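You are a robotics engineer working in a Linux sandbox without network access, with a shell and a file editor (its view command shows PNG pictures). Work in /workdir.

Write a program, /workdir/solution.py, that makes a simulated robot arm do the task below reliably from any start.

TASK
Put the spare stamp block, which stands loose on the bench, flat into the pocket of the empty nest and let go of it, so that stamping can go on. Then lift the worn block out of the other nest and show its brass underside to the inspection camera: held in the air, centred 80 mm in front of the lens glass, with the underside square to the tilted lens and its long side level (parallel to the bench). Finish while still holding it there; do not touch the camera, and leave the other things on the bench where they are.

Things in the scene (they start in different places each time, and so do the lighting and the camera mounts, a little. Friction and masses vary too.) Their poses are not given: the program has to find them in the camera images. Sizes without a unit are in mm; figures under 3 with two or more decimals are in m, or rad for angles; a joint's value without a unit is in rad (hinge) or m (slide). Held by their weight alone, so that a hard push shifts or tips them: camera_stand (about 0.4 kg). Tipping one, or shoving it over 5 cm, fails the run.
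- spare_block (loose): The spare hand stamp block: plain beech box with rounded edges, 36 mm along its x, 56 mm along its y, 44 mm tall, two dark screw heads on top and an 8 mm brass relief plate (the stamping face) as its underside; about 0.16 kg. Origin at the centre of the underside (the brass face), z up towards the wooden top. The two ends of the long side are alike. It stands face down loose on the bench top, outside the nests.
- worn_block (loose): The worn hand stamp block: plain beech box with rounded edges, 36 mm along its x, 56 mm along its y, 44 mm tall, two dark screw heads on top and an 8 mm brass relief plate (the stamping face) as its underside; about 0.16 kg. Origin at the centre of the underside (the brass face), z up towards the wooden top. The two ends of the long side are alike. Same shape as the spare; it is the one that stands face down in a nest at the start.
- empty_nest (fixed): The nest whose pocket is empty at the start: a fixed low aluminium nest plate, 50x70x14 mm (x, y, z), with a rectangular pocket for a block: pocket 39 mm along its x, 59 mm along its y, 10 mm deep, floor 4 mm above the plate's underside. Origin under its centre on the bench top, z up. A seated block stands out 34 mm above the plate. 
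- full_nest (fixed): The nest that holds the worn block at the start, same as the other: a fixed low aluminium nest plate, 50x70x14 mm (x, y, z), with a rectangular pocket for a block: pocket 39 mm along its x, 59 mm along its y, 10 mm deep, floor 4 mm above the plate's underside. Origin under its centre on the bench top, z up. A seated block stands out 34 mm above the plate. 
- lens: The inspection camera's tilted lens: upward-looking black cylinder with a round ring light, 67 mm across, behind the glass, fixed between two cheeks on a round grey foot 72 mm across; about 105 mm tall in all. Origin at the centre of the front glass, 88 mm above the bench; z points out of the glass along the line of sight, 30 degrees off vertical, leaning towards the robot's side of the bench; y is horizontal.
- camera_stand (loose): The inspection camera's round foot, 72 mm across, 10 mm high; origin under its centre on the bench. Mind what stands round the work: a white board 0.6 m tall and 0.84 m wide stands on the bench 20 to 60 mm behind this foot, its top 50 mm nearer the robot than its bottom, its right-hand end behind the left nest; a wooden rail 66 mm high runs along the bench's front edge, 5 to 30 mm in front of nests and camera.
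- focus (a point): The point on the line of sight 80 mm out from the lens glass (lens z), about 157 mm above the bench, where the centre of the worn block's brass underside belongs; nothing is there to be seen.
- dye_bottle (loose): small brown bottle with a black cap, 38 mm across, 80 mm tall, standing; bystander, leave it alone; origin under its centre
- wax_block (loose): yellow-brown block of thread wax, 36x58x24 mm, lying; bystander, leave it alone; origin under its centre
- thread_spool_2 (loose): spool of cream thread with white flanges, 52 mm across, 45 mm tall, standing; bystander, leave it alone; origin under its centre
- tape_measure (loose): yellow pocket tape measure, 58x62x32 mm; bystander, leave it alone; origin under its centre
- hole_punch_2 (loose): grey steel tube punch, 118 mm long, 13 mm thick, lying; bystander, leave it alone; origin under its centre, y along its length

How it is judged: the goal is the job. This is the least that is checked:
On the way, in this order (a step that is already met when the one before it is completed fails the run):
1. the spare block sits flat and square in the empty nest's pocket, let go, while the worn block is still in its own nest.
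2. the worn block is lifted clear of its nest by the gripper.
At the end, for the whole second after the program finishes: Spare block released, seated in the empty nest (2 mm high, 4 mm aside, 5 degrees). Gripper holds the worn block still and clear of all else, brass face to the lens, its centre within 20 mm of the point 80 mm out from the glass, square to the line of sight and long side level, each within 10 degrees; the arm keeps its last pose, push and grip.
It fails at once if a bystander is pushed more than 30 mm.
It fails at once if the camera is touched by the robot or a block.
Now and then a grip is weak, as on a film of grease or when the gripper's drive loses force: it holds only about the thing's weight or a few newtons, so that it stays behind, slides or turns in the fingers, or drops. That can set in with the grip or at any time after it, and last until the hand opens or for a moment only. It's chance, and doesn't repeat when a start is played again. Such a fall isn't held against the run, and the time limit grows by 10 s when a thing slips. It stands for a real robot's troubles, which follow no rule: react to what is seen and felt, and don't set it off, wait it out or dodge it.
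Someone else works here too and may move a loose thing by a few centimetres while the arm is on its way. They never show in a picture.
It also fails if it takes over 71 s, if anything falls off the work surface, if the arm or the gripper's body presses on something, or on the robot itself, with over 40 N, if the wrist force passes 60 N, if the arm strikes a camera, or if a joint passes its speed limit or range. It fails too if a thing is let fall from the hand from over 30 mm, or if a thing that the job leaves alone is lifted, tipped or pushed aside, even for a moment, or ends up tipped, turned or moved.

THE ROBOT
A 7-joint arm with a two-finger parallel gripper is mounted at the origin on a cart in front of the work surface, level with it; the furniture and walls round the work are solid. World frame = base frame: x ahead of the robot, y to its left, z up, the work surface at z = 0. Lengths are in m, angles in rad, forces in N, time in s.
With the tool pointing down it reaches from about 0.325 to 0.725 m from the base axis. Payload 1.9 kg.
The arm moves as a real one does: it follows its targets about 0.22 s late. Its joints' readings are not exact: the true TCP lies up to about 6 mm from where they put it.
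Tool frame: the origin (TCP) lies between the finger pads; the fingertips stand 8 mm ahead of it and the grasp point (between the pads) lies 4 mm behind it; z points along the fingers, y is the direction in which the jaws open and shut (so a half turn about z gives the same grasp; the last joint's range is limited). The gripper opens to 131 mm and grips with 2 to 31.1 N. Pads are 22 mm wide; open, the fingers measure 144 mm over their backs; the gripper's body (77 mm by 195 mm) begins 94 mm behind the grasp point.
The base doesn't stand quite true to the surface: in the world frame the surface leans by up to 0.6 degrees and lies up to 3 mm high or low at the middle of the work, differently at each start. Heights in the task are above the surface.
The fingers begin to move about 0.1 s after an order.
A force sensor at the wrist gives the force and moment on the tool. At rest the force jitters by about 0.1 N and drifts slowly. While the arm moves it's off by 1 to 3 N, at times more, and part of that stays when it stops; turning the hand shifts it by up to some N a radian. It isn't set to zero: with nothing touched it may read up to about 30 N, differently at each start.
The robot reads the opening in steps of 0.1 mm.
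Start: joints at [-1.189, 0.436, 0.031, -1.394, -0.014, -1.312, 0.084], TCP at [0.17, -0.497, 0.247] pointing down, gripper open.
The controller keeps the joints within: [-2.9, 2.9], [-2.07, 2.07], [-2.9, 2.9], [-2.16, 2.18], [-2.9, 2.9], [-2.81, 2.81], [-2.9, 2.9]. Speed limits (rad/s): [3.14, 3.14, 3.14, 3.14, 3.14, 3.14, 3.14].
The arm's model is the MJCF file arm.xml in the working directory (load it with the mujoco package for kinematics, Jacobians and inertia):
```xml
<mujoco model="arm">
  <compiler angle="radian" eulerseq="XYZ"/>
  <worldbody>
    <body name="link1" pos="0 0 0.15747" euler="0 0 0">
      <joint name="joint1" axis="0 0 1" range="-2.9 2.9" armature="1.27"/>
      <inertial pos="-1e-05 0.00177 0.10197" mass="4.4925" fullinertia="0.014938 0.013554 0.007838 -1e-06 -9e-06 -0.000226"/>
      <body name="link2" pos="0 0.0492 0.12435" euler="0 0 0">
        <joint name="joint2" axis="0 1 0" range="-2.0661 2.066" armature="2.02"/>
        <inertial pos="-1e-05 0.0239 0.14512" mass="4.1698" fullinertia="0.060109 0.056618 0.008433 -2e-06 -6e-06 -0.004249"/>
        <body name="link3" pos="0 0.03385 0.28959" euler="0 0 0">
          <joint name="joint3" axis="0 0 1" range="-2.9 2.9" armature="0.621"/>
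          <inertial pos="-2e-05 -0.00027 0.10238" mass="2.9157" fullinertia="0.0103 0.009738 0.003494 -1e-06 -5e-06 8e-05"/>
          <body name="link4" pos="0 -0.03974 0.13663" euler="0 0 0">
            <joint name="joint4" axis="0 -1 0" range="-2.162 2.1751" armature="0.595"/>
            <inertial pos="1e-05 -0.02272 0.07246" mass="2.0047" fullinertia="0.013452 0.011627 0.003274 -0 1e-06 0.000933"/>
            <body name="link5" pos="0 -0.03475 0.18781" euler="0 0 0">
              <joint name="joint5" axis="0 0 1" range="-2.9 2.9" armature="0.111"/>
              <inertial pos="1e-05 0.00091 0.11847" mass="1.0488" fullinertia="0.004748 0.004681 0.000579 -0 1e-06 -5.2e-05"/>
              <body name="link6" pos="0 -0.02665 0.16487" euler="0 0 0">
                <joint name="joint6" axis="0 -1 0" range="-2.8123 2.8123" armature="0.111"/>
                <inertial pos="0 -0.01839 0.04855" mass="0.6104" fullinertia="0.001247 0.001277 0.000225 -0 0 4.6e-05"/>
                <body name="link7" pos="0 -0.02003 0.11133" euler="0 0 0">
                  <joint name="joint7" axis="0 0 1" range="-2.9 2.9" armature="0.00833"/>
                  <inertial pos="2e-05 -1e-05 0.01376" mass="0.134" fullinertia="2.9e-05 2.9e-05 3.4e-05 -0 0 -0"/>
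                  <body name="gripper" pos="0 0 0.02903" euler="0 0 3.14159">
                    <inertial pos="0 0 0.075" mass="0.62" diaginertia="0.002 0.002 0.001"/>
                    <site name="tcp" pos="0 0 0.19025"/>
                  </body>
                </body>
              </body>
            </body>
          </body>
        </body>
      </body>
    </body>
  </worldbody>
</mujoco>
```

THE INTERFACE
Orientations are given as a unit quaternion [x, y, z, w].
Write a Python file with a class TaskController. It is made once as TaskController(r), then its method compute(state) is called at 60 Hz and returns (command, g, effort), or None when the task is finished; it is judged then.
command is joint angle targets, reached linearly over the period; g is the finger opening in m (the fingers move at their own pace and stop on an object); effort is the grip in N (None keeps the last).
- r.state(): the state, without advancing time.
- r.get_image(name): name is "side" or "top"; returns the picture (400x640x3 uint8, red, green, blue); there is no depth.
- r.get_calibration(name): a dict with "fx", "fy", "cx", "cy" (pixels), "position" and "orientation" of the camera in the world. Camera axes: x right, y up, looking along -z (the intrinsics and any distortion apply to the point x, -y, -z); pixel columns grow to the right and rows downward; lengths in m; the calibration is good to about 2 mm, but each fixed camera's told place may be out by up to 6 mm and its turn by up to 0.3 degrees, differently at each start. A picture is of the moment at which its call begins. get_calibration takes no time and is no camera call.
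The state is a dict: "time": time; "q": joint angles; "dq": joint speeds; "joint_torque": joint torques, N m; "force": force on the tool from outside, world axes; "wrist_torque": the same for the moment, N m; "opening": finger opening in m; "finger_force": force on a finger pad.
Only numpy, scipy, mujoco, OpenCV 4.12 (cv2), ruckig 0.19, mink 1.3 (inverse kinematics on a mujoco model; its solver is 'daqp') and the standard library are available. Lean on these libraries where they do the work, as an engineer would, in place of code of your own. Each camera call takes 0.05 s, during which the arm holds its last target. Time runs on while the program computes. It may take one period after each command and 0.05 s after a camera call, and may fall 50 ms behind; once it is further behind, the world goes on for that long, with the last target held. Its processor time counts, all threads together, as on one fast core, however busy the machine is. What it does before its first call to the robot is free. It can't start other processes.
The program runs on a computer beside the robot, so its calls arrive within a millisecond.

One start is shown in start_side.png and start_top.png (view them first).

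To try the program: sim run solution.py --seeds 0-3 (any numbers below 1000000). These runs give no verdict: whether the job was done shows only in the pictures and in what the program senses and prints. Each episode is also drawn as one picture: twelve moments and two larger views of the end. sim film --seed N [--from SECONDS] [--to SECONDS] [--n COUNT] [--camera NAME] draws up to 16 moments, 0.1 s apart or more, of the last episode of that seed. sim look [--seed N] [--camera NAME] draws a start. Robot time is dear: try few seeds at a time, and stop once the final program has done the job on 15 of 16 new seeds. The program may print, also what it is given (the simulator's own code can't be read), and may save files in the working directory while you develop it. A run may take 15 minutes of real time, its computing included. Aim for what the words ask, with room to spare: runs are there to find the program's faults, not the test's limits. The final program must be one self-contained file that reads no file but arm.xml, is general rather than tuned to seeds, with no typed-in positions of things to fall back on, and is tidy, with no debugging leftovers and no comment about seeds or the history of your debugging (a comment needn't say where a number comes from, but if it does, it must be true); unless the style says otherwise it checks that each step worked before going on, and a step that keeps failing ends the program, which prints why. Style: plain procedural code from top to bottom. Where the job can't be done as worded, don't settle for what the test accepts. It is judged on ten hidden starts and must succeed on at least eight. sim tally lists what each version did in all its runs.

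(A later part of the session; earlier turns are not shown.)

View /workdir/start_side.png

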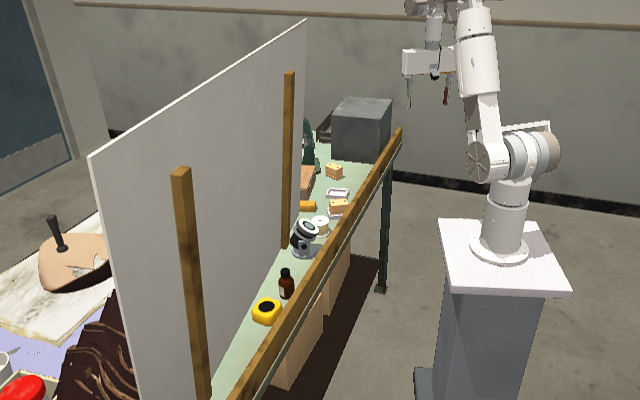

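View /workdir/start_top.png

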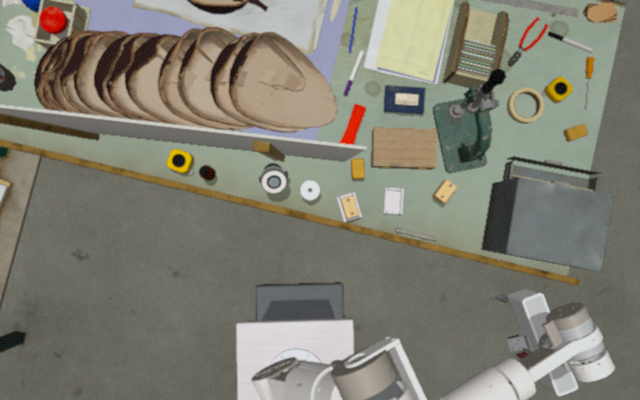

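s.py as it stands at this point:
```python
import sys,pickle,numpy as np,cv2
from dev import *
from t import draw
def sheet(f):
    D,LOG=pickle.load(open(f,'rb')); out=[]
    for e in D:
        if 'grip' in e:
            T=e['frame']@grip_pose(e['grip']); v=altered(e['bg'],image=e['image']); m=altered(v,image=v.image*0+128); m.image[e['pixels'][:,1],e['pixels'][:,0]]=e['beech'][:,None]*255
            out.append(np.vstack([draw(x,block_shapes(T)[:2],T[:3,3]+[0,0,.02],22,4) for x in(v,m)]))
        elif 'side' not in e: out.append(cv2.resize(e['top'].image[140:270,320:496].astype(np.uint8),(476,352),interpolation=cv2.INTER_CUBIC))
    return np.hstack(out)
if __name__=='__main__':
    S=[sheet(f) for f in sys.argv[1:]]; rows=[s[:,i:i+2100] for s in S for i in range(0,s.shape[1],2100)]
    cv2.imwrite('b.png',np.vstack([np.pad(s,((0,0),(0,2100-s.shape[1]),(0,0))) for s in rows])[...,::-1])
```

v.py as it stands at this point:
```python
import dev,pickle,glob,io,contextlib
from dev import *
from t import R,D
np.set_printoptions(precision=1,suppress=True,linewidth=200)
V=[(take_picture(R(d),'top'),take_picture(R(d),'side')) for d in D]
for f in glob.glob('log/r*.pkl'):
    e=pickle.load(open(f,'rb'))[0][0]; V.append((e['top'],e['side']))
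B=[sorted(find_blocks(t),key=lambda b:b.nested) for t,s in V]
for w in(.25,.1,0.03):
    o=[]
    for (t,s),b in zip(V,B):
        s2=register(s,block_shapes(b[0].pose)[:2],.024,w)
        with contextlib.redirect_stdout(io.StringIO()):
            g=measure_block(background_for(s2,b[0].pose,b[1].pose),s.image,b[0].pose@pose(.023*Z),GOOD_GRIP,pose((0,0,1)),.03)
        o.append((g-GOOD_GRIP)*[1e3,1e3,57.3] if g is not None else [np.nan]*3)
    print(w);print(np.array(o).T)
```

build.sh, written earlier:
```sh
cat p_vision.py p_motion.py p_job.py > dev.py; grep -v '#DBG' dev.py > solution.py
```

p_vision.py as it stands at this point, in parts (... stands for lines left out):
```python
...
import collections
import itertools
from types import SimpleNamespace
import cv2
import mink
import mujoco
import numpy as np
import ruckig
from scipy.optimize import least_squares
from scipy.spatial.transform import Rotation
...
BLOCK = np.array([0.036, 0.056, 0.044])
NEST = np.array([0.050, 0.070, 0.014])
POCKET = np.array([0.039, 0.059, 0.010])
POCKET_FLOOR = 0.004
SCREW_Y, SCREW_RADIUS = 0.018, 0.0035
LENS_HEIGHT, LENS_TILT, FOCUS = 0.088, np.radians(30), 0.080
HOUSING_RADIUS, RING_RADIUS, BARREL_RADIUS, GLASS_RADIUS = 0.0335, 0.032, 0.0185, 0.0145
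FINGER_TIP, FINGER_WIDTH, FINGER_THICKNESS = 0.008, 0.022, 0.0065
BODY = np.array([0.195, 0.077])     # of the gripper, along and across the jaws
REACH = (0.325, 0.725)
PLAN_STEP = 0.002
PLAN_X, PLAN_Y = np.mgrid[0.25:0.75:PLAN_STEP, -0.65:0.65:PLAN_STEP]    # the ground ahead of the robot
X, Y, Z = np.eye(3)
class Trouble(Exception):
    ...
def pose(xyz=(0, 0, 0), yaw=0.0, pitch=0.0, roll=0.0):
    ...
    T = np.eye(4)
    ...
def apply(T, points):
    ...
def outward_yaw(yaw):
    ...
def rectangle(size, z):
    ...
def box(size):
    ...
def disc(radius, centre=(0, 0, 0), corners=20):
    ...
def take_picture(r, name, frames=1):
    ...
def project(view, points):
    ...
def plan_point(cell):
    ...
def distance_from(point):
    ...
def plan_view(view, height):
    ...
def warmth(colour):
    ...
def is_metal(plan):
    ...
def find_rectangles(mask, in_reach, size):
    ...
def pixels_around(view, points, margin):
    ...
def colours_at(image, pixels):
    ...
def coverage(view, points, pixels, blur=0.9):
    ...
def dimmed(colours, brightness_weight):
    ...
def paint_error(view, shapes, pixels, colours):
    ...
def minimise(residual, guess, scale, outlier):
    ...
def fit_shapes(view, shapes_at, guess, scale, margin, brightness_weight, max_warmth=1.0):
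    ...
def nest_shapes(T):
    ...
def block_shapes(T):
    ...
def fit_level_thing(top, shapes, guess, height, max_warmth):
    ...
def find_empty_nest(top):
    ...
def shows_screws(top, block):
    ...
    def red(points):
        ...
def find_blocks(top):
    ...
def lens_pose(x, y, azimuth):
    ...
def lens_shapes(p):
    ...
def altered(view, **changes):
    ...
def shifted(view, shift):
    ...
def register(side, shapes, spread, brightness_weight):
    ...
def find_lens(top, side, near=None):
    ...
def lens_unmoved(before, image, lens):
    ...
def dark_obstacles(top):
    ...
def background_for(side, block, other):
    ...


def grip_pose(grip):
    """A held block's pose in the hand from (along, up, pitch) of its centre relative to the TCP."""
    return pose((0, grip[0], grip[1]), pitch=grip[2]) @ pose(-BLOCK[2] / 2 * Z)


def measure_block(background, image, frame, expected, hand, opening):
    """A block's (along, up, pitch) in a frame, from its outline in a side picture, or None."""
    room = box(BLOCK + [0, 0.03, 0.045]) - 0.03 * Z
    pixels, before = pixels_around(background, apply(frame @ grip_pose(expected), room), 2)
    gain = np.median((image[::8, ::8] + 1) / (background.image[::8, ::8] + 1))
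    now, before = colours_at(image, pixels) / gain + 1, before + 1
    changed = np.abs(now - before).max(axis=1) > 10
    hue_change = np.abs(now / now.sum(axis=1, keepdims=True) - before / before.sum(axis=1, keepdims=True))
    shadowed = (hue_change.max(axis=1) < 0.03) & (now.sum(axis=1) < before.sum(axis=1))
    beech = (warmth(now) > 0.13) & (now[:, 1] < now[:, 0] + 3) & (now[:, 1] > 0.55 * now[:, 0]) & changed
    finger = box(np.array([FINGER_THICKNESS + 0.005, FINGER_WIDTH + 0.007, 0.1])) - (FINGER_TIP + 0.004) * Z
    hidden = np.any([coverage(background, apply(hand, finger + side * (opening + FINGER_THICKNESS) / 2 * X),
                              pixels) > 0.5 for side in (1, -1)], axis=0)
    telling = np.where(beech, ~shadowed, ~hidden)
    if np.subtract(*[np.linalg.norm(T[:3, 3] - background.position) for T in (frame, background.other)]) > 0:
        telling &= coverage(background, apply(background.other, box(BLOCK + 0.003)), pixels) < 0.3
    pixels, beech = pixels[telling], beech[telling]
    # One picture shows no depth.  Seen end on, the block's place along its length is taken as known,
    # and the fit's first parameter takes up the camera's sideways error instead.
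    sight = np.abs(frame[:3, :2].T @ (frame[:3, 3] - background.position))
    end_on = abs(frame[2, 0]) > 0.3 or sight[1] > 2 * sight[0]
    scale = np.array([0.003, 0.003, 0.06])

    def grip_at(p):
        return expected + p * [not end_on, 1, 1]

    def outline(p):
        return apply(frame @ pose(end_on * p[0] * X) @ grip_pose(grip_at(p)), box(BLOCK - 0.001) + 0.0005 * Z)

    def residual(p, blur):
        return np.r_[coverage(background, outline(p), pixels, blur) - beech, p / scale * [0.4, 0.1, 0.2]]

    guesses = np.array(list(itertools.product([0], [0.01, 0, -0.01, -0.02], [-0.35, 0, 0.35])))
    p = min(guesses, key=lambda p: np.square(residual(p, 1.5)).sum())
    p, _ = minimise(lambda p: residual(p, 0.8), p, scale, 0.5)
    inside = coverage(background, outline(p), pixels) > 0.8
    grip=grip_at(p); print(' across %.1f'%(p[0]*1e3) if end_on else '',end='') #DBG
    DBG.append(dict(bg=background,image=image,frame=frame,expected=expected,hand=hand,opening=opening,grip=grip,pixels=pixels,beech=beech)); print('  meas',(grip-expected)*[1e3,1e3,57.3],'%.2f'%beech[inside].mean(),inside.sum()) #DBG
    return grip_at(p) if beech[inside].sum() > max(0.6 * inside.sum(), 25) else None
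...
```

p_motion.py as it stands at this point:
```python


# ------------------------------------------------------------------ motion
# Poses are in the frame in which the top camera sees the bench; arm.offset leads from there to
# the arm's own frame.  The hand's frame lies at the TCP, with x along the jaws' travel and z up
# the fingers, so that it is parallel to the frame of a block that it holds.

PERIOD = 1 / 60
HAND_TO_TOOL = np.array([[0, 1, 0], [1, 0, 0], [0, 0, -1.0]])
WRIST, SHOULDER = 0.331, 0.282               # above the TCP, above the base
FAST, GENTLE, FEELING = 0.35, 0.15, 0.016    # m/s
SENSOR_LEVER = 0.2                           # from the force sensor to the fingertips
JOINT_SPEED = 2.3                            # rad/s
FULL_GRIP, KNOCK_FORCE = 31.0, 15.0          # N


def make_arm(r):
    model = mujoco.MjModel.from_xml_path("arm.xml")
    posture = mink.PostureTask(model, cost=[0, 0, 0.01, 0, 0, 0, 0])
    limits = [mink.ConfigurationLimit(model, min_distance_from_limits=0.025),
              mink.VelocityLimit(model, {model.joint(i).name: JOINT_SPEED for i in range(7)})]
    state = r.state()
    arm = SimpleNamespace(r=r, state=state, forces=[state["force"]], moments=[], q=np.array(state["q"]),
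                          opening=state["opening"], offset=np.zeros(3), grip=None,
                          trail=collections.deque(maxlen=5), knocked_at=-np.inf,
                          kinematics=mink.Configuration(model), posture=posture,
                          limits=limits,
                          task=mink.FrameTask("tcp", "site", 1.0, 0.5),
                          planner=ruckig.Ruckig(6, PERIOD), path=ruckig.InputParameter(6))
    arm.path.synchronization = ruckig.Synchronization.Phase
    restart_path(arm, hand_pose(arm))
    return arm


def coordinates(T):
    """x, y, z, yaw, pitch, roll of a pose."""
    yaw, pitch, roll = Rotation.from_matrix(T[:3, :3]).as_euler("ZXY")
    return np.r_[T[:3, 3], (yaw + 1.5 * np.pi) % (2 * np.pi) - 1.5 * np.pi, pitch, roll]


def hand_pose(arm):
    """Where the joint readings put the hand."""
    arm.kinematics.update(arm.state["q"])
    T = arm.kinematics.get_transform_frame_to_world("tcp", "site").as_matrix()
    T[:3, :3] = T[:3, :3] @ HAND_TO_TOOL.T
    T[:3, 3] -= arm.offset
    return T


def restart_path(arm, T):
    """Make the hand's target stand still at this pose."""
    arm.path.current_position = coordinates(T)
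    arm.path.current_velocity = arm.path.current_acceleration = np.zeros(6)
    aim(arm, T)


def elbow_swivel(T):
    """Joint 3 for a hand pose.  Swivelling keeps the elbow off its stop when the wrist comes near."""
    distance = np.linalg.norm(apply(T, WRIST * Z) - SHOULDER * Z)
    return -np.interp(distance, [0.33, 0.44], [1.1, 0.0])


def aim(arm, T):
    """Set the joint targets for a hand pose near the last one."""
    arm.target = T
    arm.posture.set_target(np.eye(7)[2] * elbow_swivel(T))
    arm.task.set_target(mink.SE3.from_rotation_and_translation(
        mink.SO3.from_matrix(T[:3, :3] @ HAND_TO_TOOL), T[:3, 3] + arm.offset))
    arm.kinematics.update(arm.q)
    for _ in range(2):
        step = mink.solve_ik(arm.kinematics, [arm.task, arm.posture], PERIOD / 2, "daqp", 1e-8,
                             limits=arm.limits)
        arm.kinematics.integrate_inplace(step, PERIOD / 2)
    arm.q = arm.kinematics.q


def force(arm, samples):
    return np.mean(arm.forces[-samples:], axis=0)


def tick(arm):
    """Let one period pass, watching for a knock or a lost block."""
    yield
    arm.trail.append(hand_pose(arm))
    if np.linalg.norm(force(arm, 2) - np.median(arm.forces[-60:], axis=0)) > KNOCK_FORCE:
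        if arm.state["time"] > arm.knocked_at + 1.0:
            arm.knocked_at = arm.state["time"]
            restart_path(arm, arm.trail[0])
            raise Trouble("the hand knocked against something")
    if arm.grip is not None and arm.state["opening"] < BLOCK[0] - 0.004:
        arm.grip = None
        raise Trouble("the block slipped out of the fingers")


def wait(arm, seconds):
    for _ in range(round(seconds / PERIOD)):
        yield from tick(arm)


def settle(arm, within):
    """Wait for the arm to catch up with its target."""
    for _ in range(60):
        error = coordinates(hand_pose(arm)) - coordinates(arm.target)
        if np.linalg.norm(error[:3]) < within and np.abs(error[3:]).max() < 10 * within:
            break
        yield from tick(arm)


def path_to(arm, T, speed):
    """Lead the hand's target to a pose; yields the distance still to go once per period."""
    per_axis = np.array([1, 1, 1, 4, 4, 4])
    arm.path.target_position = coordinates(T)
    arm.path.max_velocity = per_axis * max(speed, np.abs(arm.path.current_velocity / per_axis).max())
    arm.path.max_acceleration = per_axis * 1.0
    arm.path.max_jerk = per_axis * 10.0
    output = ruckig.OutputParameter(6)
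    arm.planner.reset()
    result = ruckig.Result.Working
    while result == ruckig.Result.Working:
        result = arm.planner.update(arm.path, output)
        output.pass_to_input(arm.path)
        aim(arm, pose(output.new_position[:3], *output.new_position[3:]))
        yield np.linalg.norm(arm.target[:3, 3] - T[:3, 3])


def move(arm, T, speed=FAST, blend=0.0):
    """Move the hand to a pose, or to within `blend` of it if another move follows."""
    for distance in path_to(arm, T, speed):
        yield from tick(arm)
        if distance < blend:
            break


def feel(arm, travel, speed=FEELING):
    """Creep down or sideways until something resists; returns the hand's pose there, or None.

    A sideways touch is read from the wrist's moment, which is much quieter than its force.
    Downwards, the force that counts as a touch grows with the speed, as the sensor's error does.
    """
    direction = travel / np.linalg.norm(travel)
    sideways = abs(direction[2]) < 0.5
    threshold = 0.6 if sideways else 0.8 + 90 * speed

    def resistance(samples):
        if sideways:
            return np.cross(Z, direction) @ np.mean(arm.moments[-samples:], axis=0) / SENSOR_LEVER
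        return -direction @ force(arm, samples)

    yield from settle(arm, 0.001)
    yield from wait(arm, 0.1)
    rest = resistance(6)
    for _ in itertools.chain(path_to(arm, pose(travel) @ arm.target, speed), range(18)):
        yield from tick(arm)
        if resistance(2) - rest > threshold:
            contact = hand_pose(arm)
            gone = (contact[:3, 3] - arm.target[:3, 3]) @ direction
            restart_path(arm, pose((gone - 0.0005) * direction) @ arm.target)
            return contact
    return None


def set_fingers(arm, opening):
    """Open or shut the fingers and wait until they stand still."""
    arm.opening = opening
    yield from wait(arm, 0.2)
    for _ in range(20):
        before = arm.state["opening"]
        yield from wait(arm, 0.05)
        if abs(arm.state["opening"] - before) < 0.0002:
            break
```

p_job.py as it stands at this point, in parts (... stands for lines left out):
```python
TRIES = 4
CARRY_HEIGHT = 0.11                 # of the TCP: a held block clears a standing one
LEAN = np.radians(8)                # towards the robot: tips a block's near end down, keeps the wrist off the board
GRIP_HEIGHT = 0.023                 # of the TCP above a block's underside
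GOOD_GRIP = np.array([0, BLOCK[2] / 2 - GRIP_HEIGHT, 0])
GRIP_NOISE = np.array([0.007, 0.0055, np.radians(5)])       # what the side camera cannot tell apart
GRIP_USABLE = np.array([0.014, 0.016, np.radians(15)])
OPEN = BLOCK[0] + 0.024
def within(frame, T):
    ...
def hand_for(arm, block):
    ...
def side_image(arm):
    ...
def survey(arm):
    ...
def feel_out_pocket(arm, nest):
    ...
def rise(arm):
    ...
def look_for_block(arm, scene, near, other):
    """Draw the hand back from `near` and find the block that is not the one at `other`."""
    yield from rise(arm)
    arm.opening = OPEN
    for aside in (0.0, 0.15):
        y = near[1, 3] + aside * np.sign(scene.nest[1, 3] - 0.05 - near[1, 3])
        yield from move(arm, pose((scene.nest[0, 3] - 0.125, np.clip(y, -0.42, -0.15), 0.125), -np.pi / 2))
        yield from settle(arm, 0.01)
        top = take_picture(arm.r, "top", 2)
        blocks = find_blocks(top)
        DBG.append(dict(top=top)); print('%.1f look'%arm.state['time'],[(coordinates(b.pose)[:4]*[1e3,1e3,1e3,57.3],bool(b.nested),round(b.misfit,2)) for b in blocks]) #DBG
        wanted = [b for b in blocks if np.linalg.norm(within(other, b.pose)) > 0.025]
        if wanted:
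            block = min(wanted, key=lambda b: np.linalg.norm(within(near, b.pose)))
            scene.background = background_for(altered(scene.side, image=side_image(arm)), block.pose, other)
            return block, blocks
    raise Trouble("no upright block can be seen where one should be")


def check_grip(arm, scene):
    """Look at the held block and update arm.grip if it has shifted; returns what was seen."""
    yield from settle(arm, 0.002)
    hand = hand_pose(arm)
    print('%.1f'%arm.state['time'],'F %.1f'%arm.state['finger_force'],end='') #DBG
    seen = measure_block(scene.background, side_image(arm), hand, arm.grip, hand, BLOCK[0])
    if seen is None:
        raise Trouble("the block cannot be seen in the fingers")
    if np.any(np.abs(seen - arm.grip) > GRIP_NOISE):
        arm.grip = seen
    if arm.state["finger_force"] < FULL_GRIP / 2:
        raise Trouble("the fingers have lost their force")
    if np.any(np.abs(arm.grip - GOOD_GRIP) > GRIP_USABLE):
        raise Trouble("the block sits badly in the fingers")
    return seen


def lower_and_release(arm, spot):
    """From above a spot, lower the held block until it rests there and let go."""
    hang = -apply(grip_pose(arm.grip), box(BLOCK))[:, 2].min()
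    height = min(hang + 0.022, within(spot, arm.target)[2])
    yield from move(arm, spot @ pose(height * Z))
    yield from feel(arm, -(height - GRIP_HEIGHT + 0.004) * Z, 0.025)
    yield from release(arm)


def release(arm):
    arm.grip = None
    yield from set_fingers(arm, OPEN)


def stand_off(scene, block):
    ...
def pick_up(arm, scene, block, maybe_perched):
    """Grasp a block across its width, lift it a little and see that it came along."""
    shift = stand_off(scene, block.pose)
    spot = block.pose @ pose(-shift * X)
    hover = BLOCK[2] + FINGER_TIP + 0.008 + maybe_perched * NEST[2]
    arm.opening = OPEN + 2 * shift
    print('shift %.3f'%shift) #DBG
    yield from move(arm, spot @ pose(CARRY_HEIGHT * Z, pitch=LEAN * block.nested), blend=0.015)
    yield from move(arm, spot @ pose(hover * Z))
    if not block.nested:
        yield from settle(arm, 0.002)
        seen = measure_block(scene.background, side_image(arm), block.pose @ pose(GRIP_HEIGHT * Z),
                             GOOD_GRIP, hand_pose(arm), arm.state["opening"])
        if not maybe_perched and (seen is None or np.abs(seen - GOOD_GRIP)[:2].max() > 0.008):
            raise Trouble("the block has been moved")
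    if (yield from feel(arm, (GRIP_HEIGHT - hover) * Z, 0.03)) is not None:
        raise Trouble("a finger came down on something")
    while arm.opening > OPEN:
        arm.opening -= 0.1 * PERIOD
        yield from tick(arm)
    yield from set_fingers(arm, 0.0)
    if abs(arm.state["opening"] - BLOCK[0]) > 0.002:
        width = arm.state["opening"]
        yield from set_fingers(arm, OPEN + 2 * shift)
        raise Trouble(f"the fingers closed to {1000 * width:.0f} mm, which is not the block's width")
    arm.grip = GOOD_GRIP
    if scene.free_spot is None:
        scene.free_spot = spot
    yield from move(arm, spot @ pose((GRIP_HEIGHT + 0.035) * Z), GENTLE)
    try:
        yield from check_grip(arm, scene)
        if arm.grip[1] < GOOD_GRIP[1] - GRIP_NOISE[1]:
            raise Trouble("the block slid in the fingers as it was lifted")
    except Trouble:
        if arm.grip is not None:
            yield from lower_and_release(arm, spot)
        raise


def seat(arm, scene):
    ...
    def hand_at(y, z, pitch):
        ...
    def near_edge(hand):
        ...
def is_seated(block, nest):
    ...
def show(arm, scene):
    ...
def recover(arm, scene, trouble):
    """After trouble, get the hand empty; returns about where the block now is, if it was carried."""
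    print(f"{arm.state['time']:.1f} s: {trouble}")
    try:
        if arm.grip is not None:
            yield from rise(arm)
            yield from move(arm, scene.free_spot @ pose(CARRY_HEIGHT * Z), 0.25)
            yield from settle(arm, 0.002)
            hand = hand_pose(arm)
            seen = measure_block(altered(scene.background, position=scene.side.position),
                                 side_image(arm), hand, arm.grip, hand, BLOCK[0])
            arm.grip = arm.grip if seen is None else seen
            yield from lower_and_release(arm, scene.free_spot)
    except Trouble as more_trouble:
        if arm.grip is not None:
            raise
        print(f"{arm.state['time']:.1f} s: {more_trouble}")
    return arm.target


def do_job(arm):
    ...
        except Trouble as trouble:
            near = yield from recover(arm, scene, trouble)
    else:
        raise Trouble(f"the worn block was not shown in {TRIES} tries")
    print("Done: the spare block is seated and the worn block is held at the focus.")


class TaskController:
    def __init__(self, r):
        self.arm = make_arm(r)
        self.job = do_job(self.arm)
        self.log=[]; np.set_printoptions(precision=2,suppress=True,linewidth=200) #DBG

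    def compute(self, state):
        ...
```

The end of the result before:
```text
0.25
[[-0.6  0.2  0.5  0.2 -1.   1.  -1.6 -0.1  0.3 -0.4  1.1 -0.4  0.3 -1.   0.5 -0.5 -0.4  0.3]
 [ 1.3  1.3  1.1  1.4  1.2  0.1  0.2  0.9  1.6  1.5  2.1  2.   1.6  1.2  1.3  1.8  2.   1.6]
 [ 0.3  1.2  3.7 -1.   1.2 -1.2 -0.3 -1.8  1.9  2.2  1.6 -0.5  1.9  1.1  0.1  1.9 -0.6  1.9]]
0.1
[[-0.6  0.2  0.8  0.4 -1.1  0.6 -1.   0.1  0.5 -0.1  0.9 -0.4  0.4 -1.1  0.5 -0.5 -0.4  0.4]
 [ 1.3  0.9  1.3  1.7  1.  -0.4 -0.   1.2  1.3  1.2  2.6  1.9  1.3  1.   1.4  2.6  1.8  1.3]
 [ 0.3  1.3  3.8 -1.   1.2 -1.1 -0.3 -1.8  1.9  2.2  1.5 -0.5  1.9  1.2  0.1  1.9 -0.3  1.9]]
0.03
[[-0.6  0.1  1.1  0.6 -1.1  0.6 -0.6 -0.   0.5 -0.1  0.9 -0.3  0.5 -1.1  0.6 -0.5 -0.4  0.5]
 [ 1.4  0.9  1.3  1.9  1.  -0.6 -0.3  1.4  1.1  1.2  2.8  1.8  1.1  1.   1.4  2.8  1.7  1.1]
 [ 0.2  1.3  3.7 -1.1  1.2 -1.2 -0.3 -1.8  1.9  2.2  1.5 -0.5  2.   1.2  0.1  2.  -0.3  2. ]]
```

```bash
cd /workdir; python - <<'E'
s=open('p_vision.py').read()
s=s.replace("box(BLOCK - 0.001) + 0.0005 * Z)","BLOCK_OUTLINE)")
s=s.replace('''def measure_block(''','''# A block's rounded edges and its inset brass make it look a little smaller than it is.
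BLOCK_OUTLINE = box(BLOCK - [0.001, 0.001, 0.0035]) + 0.003 * Z


def measure_block(''')
open('p_vision.py','w').write(s)
s=open('p_motion.py').read()
s=s.replace('''        raise Trouble("the block slipped out of the fingers")
''','''        raise Trouble("the block slipped out of the fingers")
    if arm.grip is not None and not arm.weak and arm.state["finger_force"] < 0.6 * FULL_GRIP:
        arm.weak = True
        raise Trouble("the fingers have lost their force")
''').replace("grip=None,\n","grip=None, weak=False,\n").replace("watching for a knock or a lost block","watching for a knock, a lost block or a weak grip")
open('p_motion.py','w').write(s)
s=open('p_job.py').read()
s=s.replace('''    if arm.state["finger_force"] < FULL_GRIP / 2:
        raise Trouble("the fingers have lost their force")
''','')
a=s.index("    arm.grip = GOOD_GRIP\n"); b=s.index("def seat(")
s=s[:a]+'''    arm.grip, arm.weak = GOOD_GRIP, False
    if scene.free_spot is None:
        scene.free_spot = spot
    try:
        yield from move(arm, spot @ pose((GRIP_HEIGHT + 0.035) * Z), GENTLE)
        yield from check_grip(arm, scene)
        if arm.grip[1] < GOOD_GRIP[1] - GRIP_NOISE[1]:
            raise Trouble("the block slid in the fingers as it was lifted")
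    except Trouble:
        if arm.grip is not None:
            yield from lower_and_release(arm, spot)
        raise


'''+s[b:]
a=s.index("def lower_and_release("); b=s.index("def release(")
s=s[:a]+'''def lower_and_release(arm, spot):
    """From above a spot, lower the held block until it rests there and let go."""
    hang = -apply(grip_pose(arm.grip), box(BLOCK))[:, 2].min()
    height = max(min(hang + 0.022, within(spot, hand_pose(arm))[2]), GRIP_HEIGHT)
    yield from move(arm, spot @ pose(height * Z), GENTLE)
    yield from feel(arm, -(height - GRIP_HEIGHT + 0.003) * Z, 0.025)
    yield from release(arm)


'''+s[b:]
s=s.replace('''        if arm.grip is not None:
            yield from rise(arm)
''','''        if arm.grip is not None and arm.weak and arm.target[2, 3] < GRIP_HEIGHT + NEST[2] + 0.015:
            # Already at the pocket and too weakly held to be carried off: leave it there.
            x, y, _, yaw = coordinates(hand_pose(arm))[:4]
            yield from lower_and_release(arm, pose((x, y, POCKET_FLOOR), yaw))
        elif arm.grip is not None:
            yield from rise(arm)
''')
s=s.replace("print('%.1f look'%arm.state['time'],[(coordinates(b.pose)[:4]*[1e3,1e3,1e3,57.3],bool(b.nested),round(b.misfit,2)) for b in blocks])","print('%.1f look'%arm.state['time'],*[(coordinates(b.pose)[:4]*[1e3,1e3,1e3,57.3]).round(1) for b in blocks],*[round(float(b.misfit),2) for b in blocks])")
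open('p_job.py','w').write(s)
E
sh build.sh; sim run dev.py --seeds 20-27 | grep -v -E "drawn|^    lens 0|shift 0.000"
```

```text
seed 20: ran (34.74 s, 0.88 s of it while the program computed)
  peaks (forces smoothed over 0.04 s; joint_speed as a share of its limit): {'wrist_N': 7.3, 'joint_speed': 0.63}; upsets: ['spare_block was moved 26 mm at 1.4 s']
  printed:
    7.9 offset [-1.89 10.52 -1.18]
    9.9 look [ 447.2 -301.5    4.   -89.7] [ 416.  -426.4    0.   -67.4] 0.31 0.13
      meas [ 0.31 -0.83  3.09] 1.00 181
    14.4 F 31.0  meas [-0.03  0.95  1.76] 1.00 137
    16.3 F 31.0  meas [ 0.3  -1.74  1.58] 0.93 167
    18.9 dip False
    20.3 wall [  0.15 -30.38   8.62]
    22.5 floor [  0.11 -29.53   3.31]
    24.4 look [ 451.2 -170.9    4.   -70.3] [ 446.4 -301.3    4.   -90.1] 0.36 0.19
    seated? -0.8 1.7 1.1
    29.0 F 31.0  meas [-0.58 -0.55 -0.49] 0.99 138
    32.3 F 31.0 across 2.5  meas [ 0.   -1.5   5.78] 0.97 315
    32.9 F 31.0 across 2.5  meas [ 0.   -0.24 -0.85] 0.98 304
    33.3 F 31.0 across 3.0  meas [ 0.   -0.   -1.21] 0.98 307
    33.3 final err [ 0.2  -0.16  0.02] [ 0.98  0.42 -0.89 -2.    0.82 -0.43  1.1 ]
      lens corr 0.7853204111865142
    Done: the spare block is seated and the worn block is held at the focus.
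    log/r1799220945247.pkl min grip 30.993170142173767
seed 21: ran (33.51 s, 1.11 s of it while the program computed)
  peaks (forces smoothed over 0.04 s; joint_speed as a share of its limit): {'wrist_N': 7.01, 'joint_speed': 0.71}
  printed:
    7.9 offset [-8.73 -1.75  0.08]
    9.6 look [ 464.7 -153.7    4.  -107.4] [ 452.4 -399.9    0.  -128.5] 0.14 0.08
      meas [0.02 0.57 1.88] 1.00 199
    14.4 F 30.9  meas [-0.46  2.46  0.75] 1.00 151
    16.0 F 30.9  meas [ 0.93  1.11 -0.86] 1.00 165
    18.6 dip False
    19.9 wall [  0.07 -29.84   8.65]
    22.0 floor [  0.04 -28.88   3.81]
    24.0 look [ 463.5 -265.     4.  -106.6] [ 464.7 -153.7    4.  -107.4] 0.12 0.14
    seated? -1.1 -0.6 -0.1
    28.6 F 30.9  meas [ 1.2  -1.13 -0.01] 0.98 180
    31.6 F 30.9 across 0.8  meas [ 0.   -3.04  0.49] 0.99 372
    32.0 F 30.9 across 0.7  meas [ 0.   -2.88  2.  ] 0.99 377
    32.0 final err [ 0.   -0.1   0.12] [ 0.96  0.31 -0.44 -2.1  -0.48 -0.36  2.61]
      lens corr 0.9961709807474619
    Done: the spare block is seated and the worn block is held at the focus.
    log/r1799220943583.pkl min grip 30.92993438243866
seed 22: ran (34.35 s, 1.02 s of it while the program computed)
  peaks (forces smoothed over 0.04 s; joint_speed as a share of its limit): {'wrist_N': 8.37, 'joint_speed': 0.39}
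  printed:
    8.3 offset [-2.66  3.58 -3.43]
    10.3 look [ 449.  -272.     4.   -84.7] [ 452.4 -428.9    0.  -108.4] 0.12 0.19
      meas [-0.54 -1.15 -1.59] 1.00 188
    15.0 F 31.0  meas [-0.25  0.07 -1.3 ] 1.00 146
    16.9 F 31.0  meas [-0.08 -0.21  1.26] 1.00 168
    19.5 dip False
    20.9 wall [  0.13 -30.14   8.62]
    22.9 floor [  0.12 -29.2    4.07]
    24.9 look [ 449.3 -271.9    4.   -84.7] [ 452.6 -171.4    4.   -78.2] 0.22 0.14
    seated? 97.3 -23.8 -6.9
    seated? -0.2 0.6 -0.3
    29.5 F 31.0  meas [-1.77 -2.1  -0.61] 0.98 127
    32.5 F 31.0 across 0.0  meas [ 0.   -1.21 -0.33] 0.99 322
    32.9 F 31.0 across -0.6  meas [ 0.   -1.08 -1.24] 0.99 326
    32.9 final err [-0.09 -0.15  0.05] [ 1.05  0.39 -0.72 -2.08  0.01 -0.3  -1.05]
      lens corr 0.9509207387819802
    Done: the spare block is seated and the worn block is held at the focus.
    log/r1799220951904.pkl min grip 30.987306833267212
seed 23: ran (40.55 s, 1.37 s of it while the program computed)
  peaks (forces smoothed over 0.04 s; joint_speed as a share of its limit): {'wrist_N': 26.41, 'joint_speed': 0.39}; upsets: ['spare_block was moved 27 mm at 1.4 s']
  printed:
    7.6 offset [-4.81  5.72  1.07]
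    9.2 look [ 458.9 -160.6    4.  -106.7] [ 483.2 -410.8    0.   -96.2] 0.09 0.1
      meas [-0.84 -2.23 -1.14] 1.00 176
    14.0 F 30.9  meas [-2.41 -1.55 -1.3 ] 1.00 142
    15.6 F 30.9  meas [-1.31 -0.92 -2.55] 1.00 167
    18.2 dip False
    19.7 wall [  0.12 -31.04   8.68]
    21.8 floor [ -0.   -30.09   3.8 ]
    23.8 look [ 459.2 -160.5    4.  -106.7] [ 459.6 -275.7    4.  -102.7] 0.11 0.06
    seated? -112.9 -27.3 -3.8
    seated? -0.8 -1.2 0.2
    shift 0.040
    26.3 s: a finger came down on something
    27.7 look [ 459.2 -160.6    4.  -106.8] [ 459.6 -275.7    4.  -102.7] 0.11 0.06
    shift 0.040
    30.6 s: a finger came down on something
    31.9 look [ 459.2 -160.6    4.  -106.8] [ 459.6 -275.7    4.  -102.8] 0.11 0.06
    shift 0.040
    34.9 s: a finger came down on something
    36.2 look [ 459.2 -160.6    4.  -106.8] [ 459.6 -275.7    4.  -102.7] 0.09 0.06
    shift 0.040
    39.2 s: a finger came down on something
    Giving up: the worn block was not shown in 4 tries.
    log/r1799220954746.pkl min grip 30.879181623458862
seed 24: ran (44.28 s, 1.13 s of it while the program computed)
  peaks (forces smoothed over 0.04 s; joint_speed as a share of its limit): {'wrist_N': 9.36, 'joint_speed': 0.51}; upsets: ['spare_block was moved 35 mm at 1.3 s']
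  printed:
    8.8 offset [ 0.56 -6.45 -2.48]
    10.7 look [ 450.3 -272.2    4.   -90.5] [ 400.4 -411.8    0.  -146.7] 0.12 0.2
    shift 0.036
      meas [-1.57  0.82  3.03] 0.99 198
    17.9 s: the fingers have lost their force
    19.7 look [ 429.7 -392.     0.  -146.8] [ 450.3 -272.2    4.   -90.5] 0.12 0.12
    shift 0.002
      meas [ 2.82 -0.12  0.68] 1.00 188
    24.7 F 30.9  meas [-0.12  2.76  2.97] 1.00 163
    26.6 F 30.9  meas [0.14 0.19 2.31] 0.97 146
    29.0 dip [ -0.01 -22.64   9.3 ]
    30.7 wall [ -0.06 -30.32  10.92]
    32.8 floor [ -0.   -28.88   6.81]
    34.7 look [ 448.2 -156.6    4.  -107.8] [ 450.3 -272.2    4.   -90.5] 0.18 0.12
    seated? -0.2 -0.2 -0.1
    39.3 F 30.9  meas [-0.61  2.63  2.38] 1.00 149
    42.4 F 30.9 across 3.1  meas [ 0.   -4.91  0.32] 0.99 272
    42.8 F 30.9 across 3.3  meas [ 0.   -5.28 -0.84] 0.99 274
    42.8 final err [-0.02  0.15  0.09] [ 0.94  0.41 -0.82 -2.01  0.67 -0.39  1.12]
      lens corr 0.9987954906347535
    Done: the spare block is seated and the worn block is held at the focus.
    log/r1799221003089.pkl min grip 3.270908184349537
seed 25: ran (41.57 s, 1.25 s of it while the program computed)
  peaks (forces smoothed over 0.04 s; joint_speed as a share of its limit): {'wrist_N': 7.12, 'joint_speed': 0.55}
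  printed:
    7.9 offset [ 0.58  4.49 -1.3 ]
    9.6 look [ 444.5 -160.4    4.   -87.2] [ 460.6 -428.2    0.   -58.9] 0.21 0.06
      meas [-1.73 -0.67  0.83] 1.00 185
    15.7 s: the fingers have lost their force
    17.3 look [ 444.5 -160.4    4.   -87.2] [ 460.4 -428.2    0.   -59.3] 0.21 0.06
      meas [-1.49 -0.75  1.65] 1.00 186
    22.1 F 30.9  meas [-1.6   0.21  0.77] 1.00 138
    23.9 F 30.9  meas [ 0.36 -0.6  -1.2 ] 1.00 164
    26.5 dip False
    27.6 wall [  0.1  -28.36   8.66]
    29.6 floor [  0.05 -27.19   4.54]
    31.6 look [ 444.3 -275.     4.  -103.6] [ 444.5 -160.2    4.   -87.1] 0.07 0.21
    seated? -0.6 0.9 0.2
    36.3 F 31.0  meas [-0.11 -1.18 -3.96] 0.98 171
    39.1 F 31.0 across 1.3  meas [0.   7.8  3.14] 1.00 318
    39.7 F 31.0 across 1.6  meas [ 0.   -0.07  0.3 ] 1.00 312
    40.1 F 31.0 across 1.2  meas [0.   0.14 0.48] 1.00 310
    40.1 final err [ 0.03 -0.09  0.06] [ 0.65  0.4  -0.74 -1.96  0.97 -0.59  0.48]
      lens corr 0.9851268431932599
    Done: the spare block is seated and the worn block is held at the focus.
    log/r1799221005923.pkl min grip 4.581921994686127
seed 26: ran (33.78 s, 0.87 s of it while the program computed)
  peaks (forces smoothed over 0.04 s; joint_speed as a share of its limit): {'wrist_N': 7.0, 'joint_speed': 0.36}
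  printed:
    8.7 offset [ 3.69 -2.05 -4.12]
    10.3 look [ 449.2 -163.9    4.   -82.6] [ 458.9 -422.2    0.   -94.2] 0.21 0.11
      meas [ 0.09 -0.3   0.62] 1.00 179
    15.0 F 31.0  meas [-0.3  -0.19  0.26] 1.00 132
    16.7 F 31.0  meas [-0.04  1.01  0.83] 1.00 167
    19.3 dip False
    20.6 wall [  0.11 -29.93   8.66]
    22.7 floor [  0.02 -28.86   4.12]
    24.7 look [ 460.1 -276.     4.  -104.6] [ 449.  -164.     4.   -82.9] 0.09 0.21
    seated? -0.8 0.4 -0.0
    29.2 F 31.0  meas [-1.5  -1.18  2.03] 0.99 160
    32.0 F 31.0 across 1.0  meas [ 0.   -1.42  2.19] 0.98 319
    32.3 F 31.0 across 1.0  meas [ 0.   -1.48  1.1 ] 0.98 318
    32.3 final err [ 0.01 -0.28  0.  ] [ 0.93  0.36 -0.54 -2.09 -0.42 -0.36 -0.51]
      lens corr 0.8807632590812765
    Done: the spare block is seated and the worn block is held at the focus.
    log/r1799221004277.pkl min grip 30.98880171775818
seed 27: stopped at 60.17 s: the program stopped with an error, or used up its computing time (60.17 s, 1.17 s of it while the program computed)
  peaks (forces smoothed over 0.04 s; joint_speed as a share of its limit): {'wrist_N': 18.69, 'joint_speed': 0.43}; upsets: ['spare_block was moved 32 mm at 1.4 s']
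  printed:
    Traceback (most recent call last):
      File "/workdir/dev.py", line 882, in compute
        import pickle,time; nm='log/r%d.pkl'%(time.time()*1000); pickle.dump((DBG,self.log),open(nm,'wb')); print(nm,'min grip',min([l['finger_force'] for l in self.log if l['held']]+[99])) #DBG
                                                                 ~~~~~~~~~~~^^^^^^^^^^^^^^^^^^^^^^^^^^^^^^
    OSError: [Errno 27] File too large
    7.5 offset [-8.01  5.22 -1.12]
    9.5 look [ 475.5 -278.     4.   -97.9] [ 466.6 -409.1    0.   -73.5] 0.09 0.06
      meas [-0.11 -1.09  3.15] 1.00 189
    14.2 F 30.9  meas [0.43 0.87 0.23] 1.00 139
    16.2 F 30.9  meas [2.97 0.02 0.58] 0.95 153
    18.8 dip False
    19.2 wall [  0.06 -22.86   8.36]
    19.9 s: the hand knocked against something
      meas [-0.48 -0.33  4.24] 1.00 146
    26.5 look [ 475.5 -278.     4.   -98. ] [ 466.9 -409.6    0.   -73.6] 0.09 0.06
      meas [-0.52 -0.74  1.29] 1.00 189
    31.2 F 30.9  meas [0.51 0.64 0.84] 1.00 140
    31.5 s: the fingers have lost their force
      meas [ 0.46 -5.98  0.18] 1.00 160
    36.6 look [ 475.5 -278.     4.   -98. ] [ 467.2 -410.1    0.   -73.8] 0.09 0.06
      meas [-0.77 -0.75  0.61] 1.00 187
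    41.3 F 30.9  meas [ 0.29  0.98 -0.3 ] 1.00 134
    43.3 F 30.9  meas [ 2.81 -0.04  0.28] 0.95 155
    45.9 dip False
    46.3 wall [  0.06 -22.84   8.38]
    47.0 s: the hand knocked against something
      meas [-0.73 -0.28  3.88] 1.00 147
    53.6 look [ 475.5 -278.     4.   -97.9] [ 466.9 -409.7    0.   -73.7] 0.09 0.06
      meas [-0.41 -0.77  1.25] 1.00 188
    60.2 s: the fingers have lost their force
    Giving up: the spare block was not seated in 4 tries.
8 run
```

```bash
cd /workdir; ls -laS log | head -4; python - <<'E'
s=open('p_job.py').read()
s=s.replace("pickle.dump((DBG,self.log),open(nm,'wb'))","dump(self.log,nm)")
s=s.replace("class TaskController:","""def dump(log,nm): #DBG
    import pickle #DBG
    u=lambda v: altered(v,image=v.image.astype(np.uint8)) if isinstance(v,SimpleNamespace) else v.astype(np.uint8) if getattr(v,'ndim',0)==3 else v #DBG
    pickle.dump(([{k:u(v) if k!='bg' else altered(v,image=None) for k,v in e.items()} for e in DBG],log),open(nm,'wb')) #DBG
class TaskController:""")
open('p_job.py','w').write(s)
E
sh build.sh; sed 's/^TRIES = 4/TRIES = 1/' dev.py > dev1.py; sim run dev1.py --seeds 27 | tail -12;  python s.py log/r1799220945247.pkl log/r1799221005923.pkl; cat > v.py <<'E'
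from dev import *
import pickle
out=[]
for f in('1799220954746','1799221003089','1799220945247'):
    top=pickle.load(open(f'log/r{f}.pkl','rb'))[0][0]['top']
    o=dark_obstacles(top); im=(plan_view(top,0)[0]*150).clip(0,255).astype(np.uint8)
    im[np.round((o[:,0]-.25)/.002).astype(int),np.round((o[:,1]+.65)/.002).astype(int),0]=255
    out.append(cv2.resize(im[::-1,::-1][:,300:],None,fx=1.8,fy=1.8))
cv2.imwrite('a.png',np.hstack(out)[...,::-1])
E
python v.py
```

View /workdir/a.png

View /workdir/b.png

```text
total 644992
-rw-r--r-- 1 agent agent 67108864 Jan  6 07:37 r1799221031600.pkl
-rw-r--r-- 1 agent agent 50855299 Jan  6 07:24 e1799220273.pkl
-rw-r--r-- 1 agent agent 50582595 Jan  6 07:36 r1799221005923.pkl
    shift 0.000
      meas [-0.13 -1.09  3.15] 1.00 189
    14.2 F 30.9  meas [0.46 0.84 0.24] 1.00 140
    16.2 F 30.9  meas [2.97 0.02 0.58] 0.95 152
    18.8 dip False
    19.2 wall [  0.06 -22.86   8.36]
    19.9 s: the hand knocked against something
      meas [-0.49 -0.32  4.24] 1.00 146
    Giving up: the spare block was not seated in 1 tries.
    log/r1799221098831.pkl min grip 30.875707268714905
seed 27 drawn, picture: /workdir/pics/film_30_27.png
1 run
```

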